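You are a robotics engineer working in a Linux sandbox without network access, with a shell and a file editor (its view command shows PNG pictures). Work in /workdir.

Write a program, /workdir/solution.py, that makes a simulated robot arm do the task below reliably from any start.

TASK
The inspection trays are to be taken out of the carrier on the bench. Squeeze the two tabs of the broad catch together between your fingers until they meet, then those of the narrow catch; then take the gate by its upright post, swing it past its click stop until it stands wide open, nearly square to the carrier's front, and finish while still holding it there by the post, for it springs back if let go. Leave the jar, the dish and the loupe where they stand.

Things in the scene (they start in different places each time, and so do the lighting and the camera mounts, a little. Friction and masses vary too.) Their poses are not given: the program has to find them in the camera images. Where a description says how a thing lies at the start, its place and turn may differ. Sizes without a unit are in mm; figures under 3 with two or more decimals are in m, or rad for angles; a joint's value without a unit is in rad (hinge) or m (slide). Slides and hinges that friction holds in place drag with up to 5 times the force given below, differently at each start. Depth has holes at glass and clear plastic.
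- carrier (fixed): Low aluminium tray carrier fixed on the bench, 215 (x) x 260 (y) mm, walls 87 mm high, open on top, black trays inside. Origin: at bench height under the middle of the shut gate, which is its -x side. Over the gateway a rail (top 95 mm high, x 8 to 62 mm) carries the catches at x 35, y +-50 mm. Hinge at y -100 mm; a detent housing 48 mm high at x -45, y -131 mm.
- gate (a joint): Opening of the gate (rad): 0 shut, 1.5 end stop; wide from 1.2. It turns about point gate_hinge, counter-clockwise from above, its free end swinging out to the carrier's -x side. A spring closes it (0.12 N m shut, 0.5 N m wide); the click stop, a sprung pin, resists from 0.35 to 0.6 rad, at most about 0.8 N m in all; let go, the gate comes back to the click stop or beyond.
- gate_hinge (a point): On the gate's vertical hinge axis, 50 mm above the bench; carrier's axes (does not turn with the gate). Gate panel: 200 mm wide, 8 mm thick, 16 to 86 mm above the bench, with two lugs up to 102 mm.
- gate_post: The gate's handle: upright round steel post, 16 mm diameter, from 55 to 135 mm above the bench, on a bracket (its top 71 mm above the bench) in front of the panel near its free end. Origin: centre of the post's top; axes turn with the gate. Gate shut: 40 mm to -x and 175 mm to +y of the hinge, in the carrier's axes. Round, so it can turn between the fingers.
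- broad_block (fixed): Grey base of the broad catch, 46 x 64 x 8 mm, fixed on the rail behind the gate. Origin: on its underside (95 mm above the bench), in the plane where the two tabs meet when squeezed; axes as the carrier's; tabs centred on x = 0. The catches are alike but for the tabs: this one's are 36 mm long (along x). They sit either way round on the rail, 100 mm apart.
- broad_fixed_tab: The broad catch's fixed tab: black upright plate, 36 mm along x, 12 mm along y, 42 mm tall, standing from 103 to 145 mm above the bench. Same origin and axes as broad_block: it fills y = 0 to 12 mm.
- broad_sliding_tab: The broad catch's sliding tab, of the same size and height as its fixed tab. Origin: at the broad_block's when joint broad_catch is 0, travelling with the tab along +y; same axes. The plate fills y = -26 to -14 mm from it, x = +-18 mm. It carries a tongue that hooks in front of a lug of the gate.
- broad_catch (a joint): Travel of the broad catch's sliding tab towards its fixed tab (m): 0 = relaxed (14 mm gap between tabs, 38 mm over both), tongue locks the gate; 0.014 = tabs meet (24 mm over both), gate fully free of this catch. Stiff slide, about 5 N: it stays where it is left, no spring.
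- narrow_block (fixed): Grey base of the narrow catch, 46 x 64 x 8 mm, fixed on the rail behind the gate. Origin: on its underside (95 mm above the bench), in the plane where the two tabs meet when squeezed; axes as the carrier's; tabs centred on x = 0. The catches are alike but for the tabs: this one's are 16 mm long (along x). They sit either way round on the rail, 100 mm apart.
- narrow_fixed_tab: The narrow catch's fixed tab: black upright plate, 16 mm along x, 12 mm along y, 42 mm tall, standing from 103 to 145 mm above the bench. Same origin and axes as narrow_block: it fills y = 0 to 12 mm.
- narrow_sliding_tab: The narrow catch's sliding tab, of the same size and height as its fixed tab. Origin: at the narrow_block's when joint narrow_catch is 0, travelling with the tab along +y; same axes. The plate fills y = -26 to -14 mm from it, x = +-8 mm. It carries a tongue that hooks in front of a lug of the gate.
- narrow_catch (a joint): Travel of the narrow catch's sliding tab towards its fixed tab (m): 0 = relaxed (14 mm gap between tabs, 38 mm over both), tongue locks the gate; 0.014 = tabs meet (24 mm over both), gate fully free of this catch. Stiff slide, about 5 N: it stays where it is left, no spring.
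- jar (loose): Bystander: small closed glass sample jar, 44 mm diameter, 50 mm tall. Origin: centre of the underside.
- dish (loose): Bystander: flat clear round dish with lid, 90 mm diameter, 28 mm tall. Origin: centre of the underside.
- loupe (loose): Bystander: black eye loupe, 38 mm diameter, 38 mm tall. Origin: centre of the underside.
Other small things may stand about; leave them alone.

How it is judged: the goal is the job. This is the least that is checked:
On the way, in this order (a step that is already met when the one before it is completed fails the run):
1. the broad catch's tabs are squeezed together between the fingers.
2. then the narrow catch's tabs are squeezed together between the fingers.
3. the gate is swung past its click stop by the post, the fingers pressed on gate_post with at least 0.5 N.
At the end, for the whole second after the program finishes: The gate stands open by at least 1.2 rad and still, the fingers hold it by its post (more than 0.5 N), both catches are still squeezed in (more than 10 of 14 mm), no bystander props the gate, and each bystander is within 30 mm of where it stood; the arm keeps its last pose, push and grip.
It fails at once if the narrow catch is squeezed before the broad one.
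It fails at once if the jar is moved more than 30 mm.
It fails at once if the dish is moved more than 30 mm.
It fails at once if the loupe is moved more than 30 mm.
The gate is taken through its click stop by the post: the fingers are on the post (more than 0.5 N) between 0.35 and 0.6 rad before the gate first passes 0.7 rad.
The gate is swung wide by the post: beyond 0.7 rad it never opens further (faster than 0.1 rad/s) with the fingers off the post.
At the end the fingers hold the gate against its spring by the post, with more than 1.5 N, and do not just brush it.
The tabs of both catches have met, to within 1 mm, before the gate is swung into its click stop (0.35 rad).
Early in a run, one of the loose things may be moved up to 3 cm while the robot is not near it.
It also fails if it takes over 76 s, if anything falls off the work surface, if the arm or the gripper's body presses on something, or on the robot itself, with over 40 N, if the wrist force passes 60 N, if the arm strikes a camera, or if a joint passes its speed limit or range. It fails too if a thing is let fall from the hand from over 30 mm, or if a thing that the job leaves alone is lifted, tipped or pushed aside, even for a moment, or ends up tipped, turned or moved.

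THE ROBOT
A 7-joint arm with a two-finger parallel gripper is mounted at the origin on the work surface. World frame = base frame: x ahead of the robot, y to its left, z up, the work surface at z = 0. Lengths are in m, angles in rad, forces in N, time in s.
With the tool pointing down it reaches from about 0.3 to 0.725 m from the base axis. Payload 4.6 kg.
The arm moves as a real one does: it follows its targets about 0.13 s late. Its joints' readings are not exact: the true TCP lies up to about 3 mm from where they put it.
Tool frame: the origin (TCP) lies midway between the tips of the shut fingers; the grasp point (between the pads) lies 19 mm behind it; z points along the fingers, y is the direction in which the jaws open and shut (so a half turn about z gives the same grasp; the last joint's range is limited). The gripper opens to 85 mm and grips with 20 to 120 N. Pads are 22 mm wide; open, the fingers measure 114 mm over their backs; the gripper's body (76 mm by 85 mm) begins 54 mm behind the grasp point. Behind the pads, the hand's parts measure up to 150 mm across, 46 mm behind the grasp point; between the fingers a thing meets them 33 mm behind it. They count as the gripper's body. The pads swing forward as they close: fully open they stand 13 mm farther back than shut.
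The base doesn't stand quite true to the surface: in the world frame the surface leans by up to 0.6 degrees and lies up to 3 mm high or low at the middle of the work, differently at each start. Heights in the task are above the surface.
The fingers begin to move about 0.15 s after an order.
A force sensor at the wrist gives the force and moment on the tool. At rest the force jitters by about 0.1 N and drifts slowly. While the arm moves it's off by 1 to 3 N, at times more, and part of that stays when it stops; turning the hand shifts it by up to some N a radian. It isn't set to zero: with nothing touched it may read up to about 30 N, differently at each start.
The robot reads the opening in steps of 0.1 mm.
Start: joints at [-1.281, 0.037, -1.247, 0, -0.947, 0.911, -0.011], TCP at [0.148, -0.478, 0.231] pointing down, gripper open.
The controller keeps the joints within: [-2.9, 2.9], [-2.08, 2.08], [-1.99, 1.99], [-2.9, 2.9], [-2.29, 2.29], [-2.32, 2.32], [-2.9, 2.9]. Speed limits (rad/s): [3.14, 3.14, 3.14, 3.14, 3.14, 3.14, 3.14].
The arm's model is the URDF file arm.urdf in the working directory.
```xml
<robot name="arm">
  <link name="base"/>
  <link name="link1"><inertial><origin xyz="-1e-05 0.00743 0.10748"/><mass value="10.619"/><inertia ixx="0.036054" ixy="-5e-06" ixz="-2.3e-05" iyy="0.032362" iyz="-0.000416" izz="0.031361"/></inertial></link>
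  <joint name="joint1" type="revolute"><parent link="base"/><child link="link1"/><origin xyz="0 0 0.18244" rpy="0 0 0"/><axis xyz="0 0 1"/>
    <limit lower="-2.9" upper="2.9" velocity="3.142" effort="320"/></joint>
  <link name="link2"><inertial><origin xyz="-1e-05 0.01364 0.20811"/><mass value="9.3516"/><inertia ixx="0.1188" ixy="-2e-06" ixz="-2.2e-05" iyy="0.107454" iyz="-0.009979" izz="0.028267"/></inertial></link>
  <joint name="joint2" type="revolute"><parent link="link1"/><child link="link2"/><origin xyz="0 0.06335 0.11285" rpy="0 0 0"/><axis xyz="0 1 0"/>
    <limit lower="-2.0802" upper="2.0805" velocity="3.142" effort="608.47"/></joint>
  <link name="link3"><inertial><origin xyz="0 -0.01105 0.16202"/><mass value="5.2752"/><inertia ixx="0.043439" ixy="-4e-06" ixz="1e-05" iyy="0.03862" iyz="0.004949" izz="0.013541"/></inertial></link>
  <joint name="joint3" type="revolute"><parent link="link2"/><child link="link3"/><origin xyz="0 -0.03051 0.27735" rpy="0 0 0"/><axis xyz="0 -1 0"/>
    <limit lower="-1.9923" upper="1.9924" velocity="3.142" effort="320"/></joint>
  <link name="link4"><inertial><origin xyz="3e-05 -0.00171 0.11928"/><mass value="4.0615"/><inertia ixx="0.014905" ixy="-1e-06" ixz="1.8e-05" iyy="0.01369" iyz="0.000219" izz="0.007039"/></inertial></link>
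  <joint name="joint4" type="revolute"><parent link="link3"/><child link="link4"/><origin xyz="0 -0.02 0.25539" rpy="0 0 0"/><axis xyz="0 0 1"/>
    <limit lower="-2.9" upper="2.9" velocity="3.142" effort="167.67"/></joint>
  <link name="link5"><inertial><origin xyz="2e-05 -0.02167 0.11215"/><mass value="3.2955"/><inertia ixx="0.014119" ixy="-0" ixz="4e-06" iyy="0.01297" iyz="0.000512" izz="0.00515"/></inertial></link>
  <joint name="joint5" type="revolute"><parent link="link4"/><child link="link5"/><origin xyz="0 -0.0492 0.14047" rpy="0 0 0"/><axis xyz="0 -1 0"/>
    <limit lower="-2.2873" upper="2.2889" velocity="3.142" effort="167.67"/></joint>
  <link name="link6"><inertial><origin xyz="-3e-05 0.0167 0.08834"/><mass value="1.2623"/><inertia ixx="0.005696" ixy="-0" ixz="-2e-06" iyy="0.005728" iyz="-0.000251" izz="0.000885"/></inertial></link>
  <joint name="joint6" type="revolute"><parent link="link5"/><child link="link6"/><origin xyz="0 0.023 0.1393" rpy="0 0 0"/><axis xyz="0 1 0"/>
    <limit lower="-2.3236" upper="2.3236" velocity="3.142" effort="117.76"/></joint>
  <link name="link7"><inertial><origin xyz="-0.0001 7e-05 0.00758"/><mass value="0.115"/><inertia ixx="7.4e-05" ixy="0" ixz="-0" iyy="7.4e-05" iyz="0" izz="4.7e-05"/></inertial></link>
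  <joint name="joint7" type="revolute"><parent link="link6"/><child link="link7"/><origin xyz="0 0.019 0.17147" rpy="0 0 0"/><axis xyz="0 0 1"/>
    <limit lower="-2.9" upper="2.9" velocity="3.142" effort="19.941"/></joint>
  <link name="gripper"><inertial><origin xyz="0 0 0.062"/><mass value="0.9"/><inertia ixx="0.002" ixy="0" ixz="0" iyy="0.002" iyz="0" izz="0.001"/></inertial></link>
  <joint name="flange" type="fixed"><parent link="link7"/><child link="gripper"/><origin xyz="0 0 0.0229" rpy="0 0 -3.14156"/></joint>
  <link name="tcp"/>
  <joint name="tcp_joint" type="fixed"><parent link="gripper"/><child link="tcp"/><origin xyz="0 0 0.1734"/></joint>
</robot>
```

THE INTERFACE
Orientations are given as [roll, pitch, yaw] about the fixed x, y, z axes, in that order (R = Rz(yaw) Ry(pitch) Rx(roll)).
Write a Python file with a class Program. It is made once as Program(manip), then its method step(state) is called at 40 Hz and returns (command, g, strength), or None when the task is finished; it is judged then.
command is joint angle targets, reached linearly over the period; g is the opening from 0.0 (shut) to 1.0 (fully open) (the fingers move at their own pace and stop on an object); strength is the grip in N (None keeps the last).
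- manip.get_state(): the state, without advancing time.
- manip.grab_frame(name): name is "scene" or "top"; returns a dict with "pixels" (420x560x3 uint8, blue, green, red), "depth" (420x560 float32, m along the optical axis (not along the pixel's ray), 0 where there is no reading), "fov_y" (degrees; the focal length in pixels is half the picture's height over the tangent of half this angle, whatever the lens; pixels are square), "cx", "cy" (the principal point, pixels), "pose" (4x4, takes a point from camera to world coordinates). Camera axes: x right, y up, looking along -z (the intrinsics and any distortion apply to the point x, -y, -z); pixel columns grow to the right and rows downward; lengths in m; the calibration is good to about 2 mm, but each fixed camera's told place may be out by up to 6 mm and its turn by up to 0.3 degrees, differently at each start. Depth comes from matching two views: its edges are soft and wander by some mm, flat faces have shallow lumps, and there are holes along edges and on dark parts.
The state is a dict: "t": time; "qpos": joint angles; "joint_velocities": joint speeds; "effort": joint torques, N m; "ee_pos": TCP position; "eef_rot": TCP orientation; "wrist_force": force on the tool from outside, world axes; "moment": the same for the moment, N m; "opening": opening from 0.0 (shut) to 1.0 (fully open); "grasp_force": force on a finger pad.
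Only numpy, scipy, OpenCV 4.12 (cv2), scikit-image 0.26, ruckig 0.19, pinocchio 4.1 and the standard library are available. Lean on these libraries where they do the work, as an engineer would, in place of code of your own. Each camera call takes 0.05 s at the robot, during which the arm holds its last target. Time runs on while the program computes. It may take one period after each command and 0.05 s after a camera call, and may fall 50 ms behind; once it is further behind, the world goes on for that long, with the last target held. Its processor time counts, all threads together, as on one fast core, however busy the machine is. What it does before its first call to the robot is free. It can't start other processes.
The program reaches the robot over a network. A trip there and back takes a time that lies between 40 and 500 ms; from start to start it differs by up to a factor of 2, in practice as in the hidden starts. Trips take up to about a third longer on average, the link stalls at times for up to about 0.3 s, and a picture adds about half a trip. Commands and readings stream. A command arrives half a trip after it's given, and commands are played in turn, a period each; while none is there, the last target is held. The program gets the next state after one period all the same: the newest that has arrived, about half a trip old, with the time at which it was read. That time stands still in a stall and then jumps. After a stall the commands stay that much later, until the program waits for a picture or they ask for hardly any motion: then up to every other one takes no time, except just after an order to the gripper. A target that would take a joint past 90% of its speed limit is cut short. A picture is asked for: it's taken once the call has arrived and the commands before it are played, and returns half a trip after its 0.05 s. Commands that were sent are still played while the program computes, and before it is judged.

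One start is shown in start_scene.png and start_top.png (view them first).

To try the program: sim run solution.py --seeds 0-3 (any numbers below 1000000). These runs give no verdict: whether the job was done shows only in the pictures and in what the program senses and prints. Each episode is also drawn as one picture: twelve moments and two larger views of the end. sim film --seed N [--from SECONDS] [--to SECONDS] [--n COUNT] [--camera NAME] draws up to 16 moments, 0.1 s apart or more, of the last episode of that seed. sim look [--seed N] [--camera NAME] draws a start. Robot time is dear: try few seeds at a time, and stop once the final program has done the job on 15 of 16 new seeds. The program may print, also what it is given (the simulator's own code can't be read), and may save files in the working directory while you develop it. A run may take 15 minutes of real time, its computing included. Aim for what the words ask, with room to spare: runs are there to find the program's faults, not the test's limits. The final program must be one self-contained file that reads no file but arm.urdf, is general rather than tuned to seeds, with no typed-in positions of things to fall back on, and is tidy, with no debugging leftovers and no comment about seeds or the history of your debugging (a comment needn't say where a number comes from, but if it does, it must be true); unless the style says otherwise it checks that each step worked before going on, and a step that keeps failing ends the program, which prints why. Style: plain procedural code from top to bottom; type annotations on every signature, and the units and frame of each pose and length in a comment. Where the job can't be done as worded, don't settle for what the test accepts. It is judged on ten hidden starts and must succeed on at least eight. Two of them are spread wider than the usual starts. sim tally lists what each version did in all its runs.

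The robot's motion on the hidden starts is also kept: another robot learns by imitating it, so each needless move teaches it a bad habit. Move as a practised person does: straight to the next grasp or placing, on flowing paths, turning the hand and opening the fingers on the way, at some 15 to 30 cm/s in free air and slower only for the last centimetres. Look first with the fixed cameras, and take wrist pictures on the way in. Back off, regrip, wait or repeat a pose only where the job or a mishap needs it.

View /workdir/start_scene.png

View /workdir/start_top.png

```bash
cd /workdir; ls -la; sim --help; sim run --help; sim look --help; sim film --help; nproc; python -V; cat arm.urdf | head -50
```

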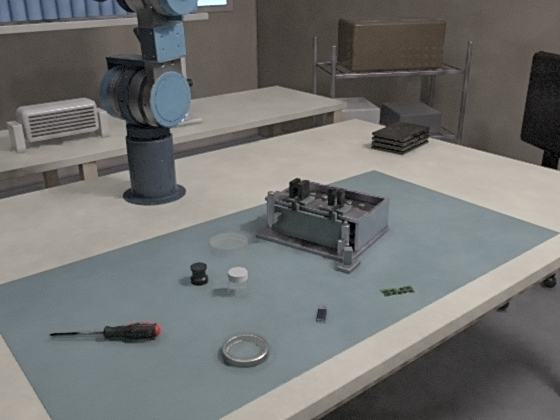

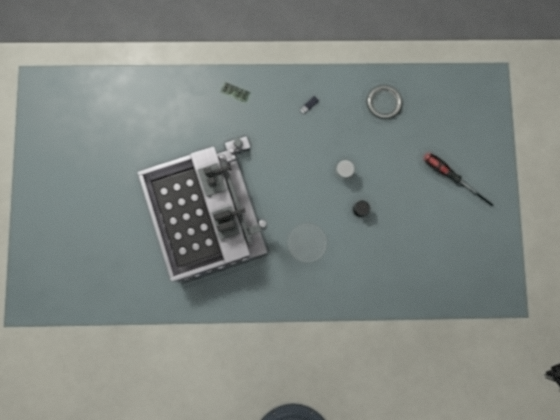

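```text
total 576
drwxr-xr-x  3 agent agent   4096 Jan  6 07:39 .
drwxr-xr-x 23 root  root    4096 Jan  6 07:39 ..
-rw-r--r--  1 agent agent   3485 Jan  1  1970 arm.urdf
drwxr-xr-x  2 agent agent   4096 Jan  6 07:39 pics
-rw-r--r--  1 agent agent 312528 Jan  1  1970 start_scene.png
-rw-r--r--  1 agent agent 256654 Jan  1  1970 start_top.png
usage: sim [-h] {run,look,film,tally} ...

positional arguments:
  {run,look,film,tally}

options:
  -h, --help            show this help message and exit
usage: sim run [-h] [--seeds SEEDS] [--film] program

positional arguments:
  program

options:
  -h, --help     show this help message and exit
  --seeds SEEDS
  --film
usage: sim look [-h] [--seed SEED] [--camera CAMERA]

options:
  -h, --help       show this help message and exit
  --seed SEED
  --camera CAMERA
usage: sim film [-h] [--seed SEED] [--from START] [--to STOP] [--n N]
                [--camera CAMERA]

options:
  -h, --help       show this help message and exit
  --seed SEED
  --from START
  --to STOP
  --n N
  --camera CAMERA
4
Python 3.13.15
<robot name="arm">
  <link name="base"/>
  <link name="link1"><inertial><origin xyz="-1e-05 0.00743 0.10748"/><mass value="10.619"/><inertia ixx="0.036054" ixy="-5e-06" ixz="-2.3e-05" iyy="0.032362" iyz="-0.000416" izz="0.031361"/></inertial></link>
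  <joint name="joint1" type="revolute"><parent link="base"/><child link="link1"/><origin xyz="0 0 0.18244" rpy="0 0 0"/><axis xyz="0 0 1"/>
    <limit lower="-2.9" upper="2.9" velocity="3.142" effort="320"/></joint>
  <link name="link2"><inertial><origin xyz="-1e-05 0.01364 0.20811"/><mass value="9.3516"/><inertia ixx="0.1188" ixy="-2e-06" ixz="-2.2e-05" iyy="0.107454" iyz="-0.009979" izz="0.028267"/></inertial></link>
  <joint name="joint2" type="revolute"><parent link="link1"/><child link="link2"/><origin xyz="0 0.06335 0.11285" rpy="0 0 0"/><axis xyz="0 1 0"/>
    <limit lower="-2.0802" upper="2.0805" velocity="3.142" effort="608.47"/></joint>
  <link name="link3"><inertial><origin xyz="0 -0.01105 0.16202"/><mass value="5.2752"/><inertia ixx="0.043439" ixy="-4e-06" ixz="1e-05" iyy="0.03862" iyz="0.004949" izz="0.013541"/></inertial></link>
  <joint name="joint3" type="revolute"><parent link="link2"/><child link="link3"/><origin xyz="0 -0.03051 0.27735" rpy="0 0 0"/><axis xyz="0 -1 0"/>
    <limit lower="-1.9923" upper="1.9924" velocity="3.142" effort="320"/></joint>
  <link name="link4"><inertial><origin xyz="3e-05 -0.00171 0.11928"/><mass value="4.0615"/><inertia ixx="0.014905" ixy="-1e-06" ixz="1.8e-05" iyy="0.01369" iyz="0.000219" izz="0.007039"/></inertial></link>
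  <joint name="joint4" type="revolute"><parent link="link3"/><child link="link4"/><origin xyz="0 -0.02 0.25539" rpy="0 0 0"/><axis xyz="0 0 1"/>
    <limit lower="-2.9" upper="2.9" velocity="3.142" effort="167.67"/></joint>
  <link name="link5"><inertial><origin xyz="2e-05 -0.02167 0.11215"/><mass value="3.2955"/><inertia ixx="0.014119" ixy="-0" ixz="4e-06" iyy="0.01297" iyz="0.000512" izz="0.00515"/></inertial></link>
  <joint name="joint5" type="revolute"><parent link="link4"/><child link="link5"/><origin xyz="0 -0.0492 0.14047" rpy="0 0 0"/><axis xyz="0 -1 0"/>
    <limit lower="-2.2873" upper="2.2889" velocity="3.142" effort="167.67"/></joint>
  <link name="link6"><inertial><origin xyz="-3e-05 0.0167 0.08834"/><mass value="1.2623"/><inertia ixx="0.005696" ixy="-0" ixz="-2e-06" iyy="0.005728" iyz="-0.000251" izz="0.000885"/></inertial></link>
  <joint name="joint6" type="revolute"><parent link="link5"/><child link="link6"/><origin xyz="0 0.023 0.1393" rpy="0 0 0"/><axis xyz="0 1 0"/>
    <limit lower="-2.3236" upper="2.3236" velocity="3.142" effort="117.76"/></joint>
  <link name="link7"><inertial><origin xyz="-0.0001 7e-05 0.00758"/><mass value="0.115"/><inertia ixx="7.4e-05" ixy="0" ixz="-0" iyy="7.4e-05" iyz="0" izz="4.7e-05"/></inertial></link>
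  <joint name="joint7" type="revolute"><parent link="link6"/><child link="link7"/><origin xyz="0 0.019 0.17147" rpy="0 0 0"/><axis xyz="0 0 1"/>
    <limit lower="-2.9" upper="2.9" velocity="3.142" effort="19.941"/></joint>
  <link name="gripper"><inertial><origin xyz="0 0 0.062"/><mass value="0.9"/><inertia ixx="0.002" ixy="0" ixz="0" iyy="0.002" iyz="0" izz="0.001"/></inertial></link>
  <joint name="flange" type="fixed"><parent link="link7"/><child link="gripper"/><origin xyz="0 0 0.0229" rpy="0 0 -3.14156"/></joint>
  <link name="tcp"/>
  <joint name="tcp_joint" type="fixed"><parent link="gripper"/><child link="tcp"/><origin xyz="0 0 0.1734"/></joint>
</robot>
```

```bash
cd /workdir; for s in 0 1 2 3 4 5 6 7; do sim look --seed $s --camera top; done; sim look --seed 0; ls pics; sim tally
```

```text
picture: /workdir/pics/look_1.png
picture: /workdir/pics/look_2.png
picture: /workdir/pics/look_3.png
picture: /workdir/pics/look_4.png
picture: /workdir/pics/look_5.png
picture: /workdir/pics/look_6.png
picture: /workdir/pics/look_7.png
picture: /workdir/pics/look_8.png
picture: /workdir/pics/look_9.png
look_1.png
look_2.png
look_3.png
look_4.png
look_5.png
look_6.png
look_7.png
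look_8.png
look_9.png
no runs yet
```

```bash
cd /workdir; for s in 8 9 10 11 12 13 14 15; do sim look --seed $s --camera top; done; python -c "
import cv2,numpy as np
ims=[cv2.imread(f'pics/look_{i}.png') for i in list(range(1,9))+list(range(10,18))]
print(ims[0].shape, cv2.imread('pics/look_9.png').shape)
ims=[cv2.resize(i,(480,360),interpolation=cv2.INTER_AREA) for i in ims]
cv2.imwrite('m.png',np.vstack([np.hstack(ims[4*i:4*i+4]) for i in range(4)]))"
```

View /workdir/m.png

```text
picture: /workdir/pics/look_10.png
picture: /workdir/pics/look_11.png
picture: /workdir/pics/look_12.png
picture: /workdir/pics/look_13.png
picture: /workdir/pics/look_14.png
picture: /workdir/pics/look_15.png
picture: /workdir/pics/look_16.png
picture: /workdir/pics/look_17.png
(420, 560, 3) (420, 560, 3)
```

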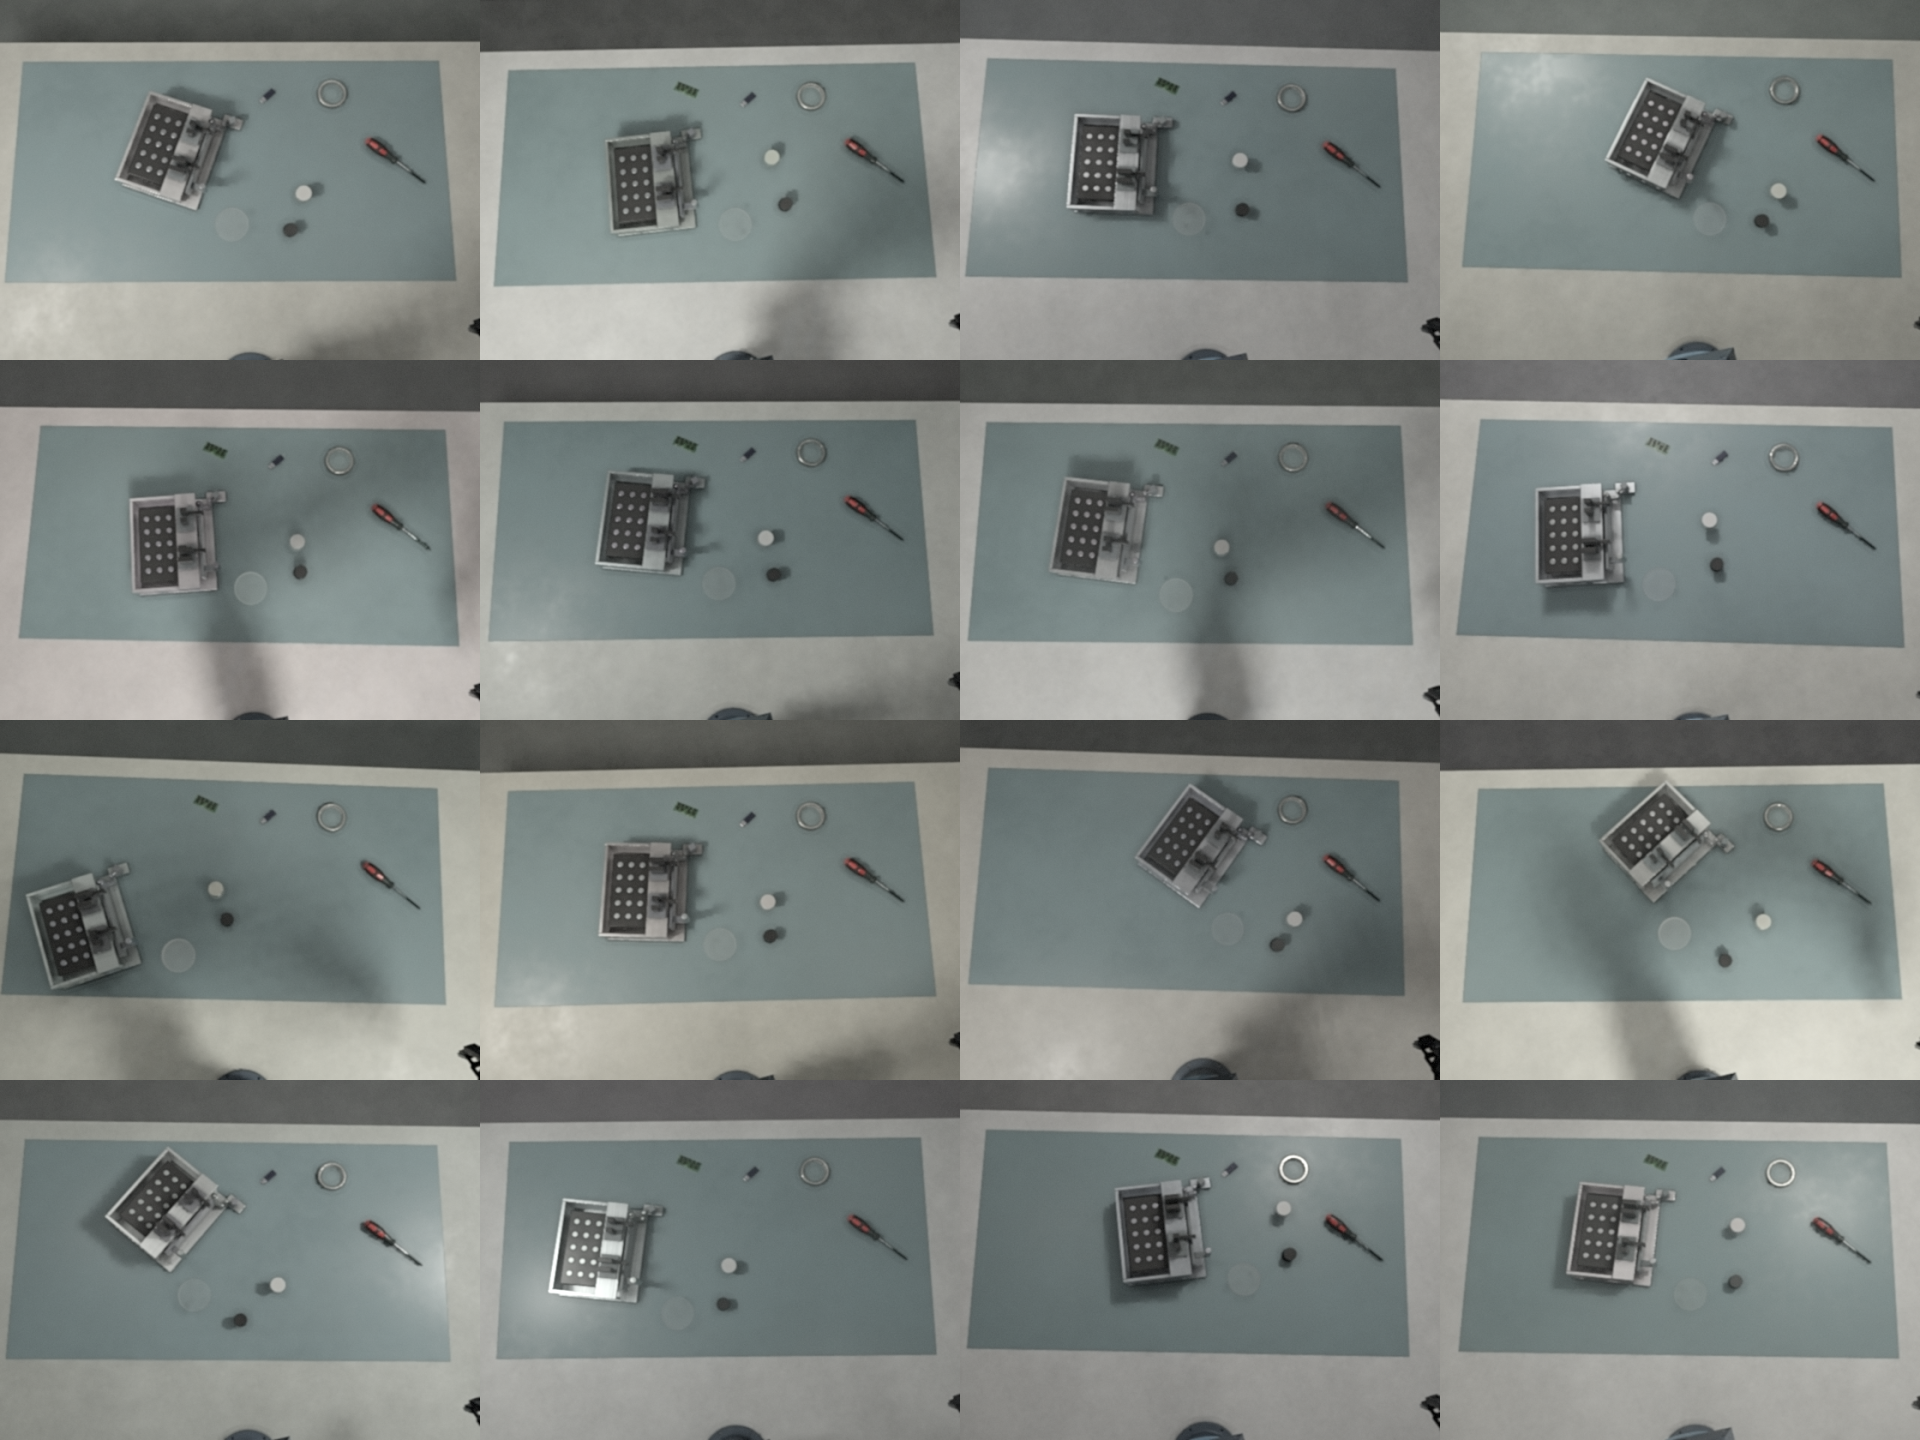

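```bash
cd /workdir; mkdir -p data; cat > cap.py <<'E'
import pickle, os, time
class Program:
    def __init__(self, manip):
        self.m=manip
    def step(self, s):
        out={'state':s,'frames':[]}
        for n in ['top','scene','top','scene','top']:
            f=self.m.grab_frame(n); out['frames'].append((n,f)); print(n,self.m.get_state()['t'])
        k=len(os.listdir('/workdir/data'))
        pickle.dump(out,open(f'/workdir/data/cap_{time.time():.3f}.pkl','wb'))
        print({k:v for k,v in out['frames'][0][1].items() if k not in('pixels','depth')})
        return None
E
time sim run cap.py --seeds 0; ls data
```

```text
seed 0: ran (2.14 s)
  peaks (forces smoothed over 0.04 s; joint_speed as a share of its limit): {'wrist_N': 0.03, 'joint_speed': 0.0}
  printed:
    top 0.1333
    scene 0.2667
    top 0.4417
    scene 0.6
    top 0.8
    {'fov_y': 43.56865677503158, 'cx': 287.1621630200721, 'cy': 202.46416816292853, 'pose': array([[-0.00730986,  0.98657519, -0.16314396,  0.36191806],
           [-0.99996627, -0.0078228 , -0.00250189,  0.00519031],
           [-0.00374454,  0.16312017,  0.9865991 ,  1.232214  ],
           [ 0.        ,  0.        ,  0.        ,  1.        ]])}
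1 run
cap_1799221283.622.pkl

real	0m4.327s
user	0m0.025s
sys	0m0.012s
```

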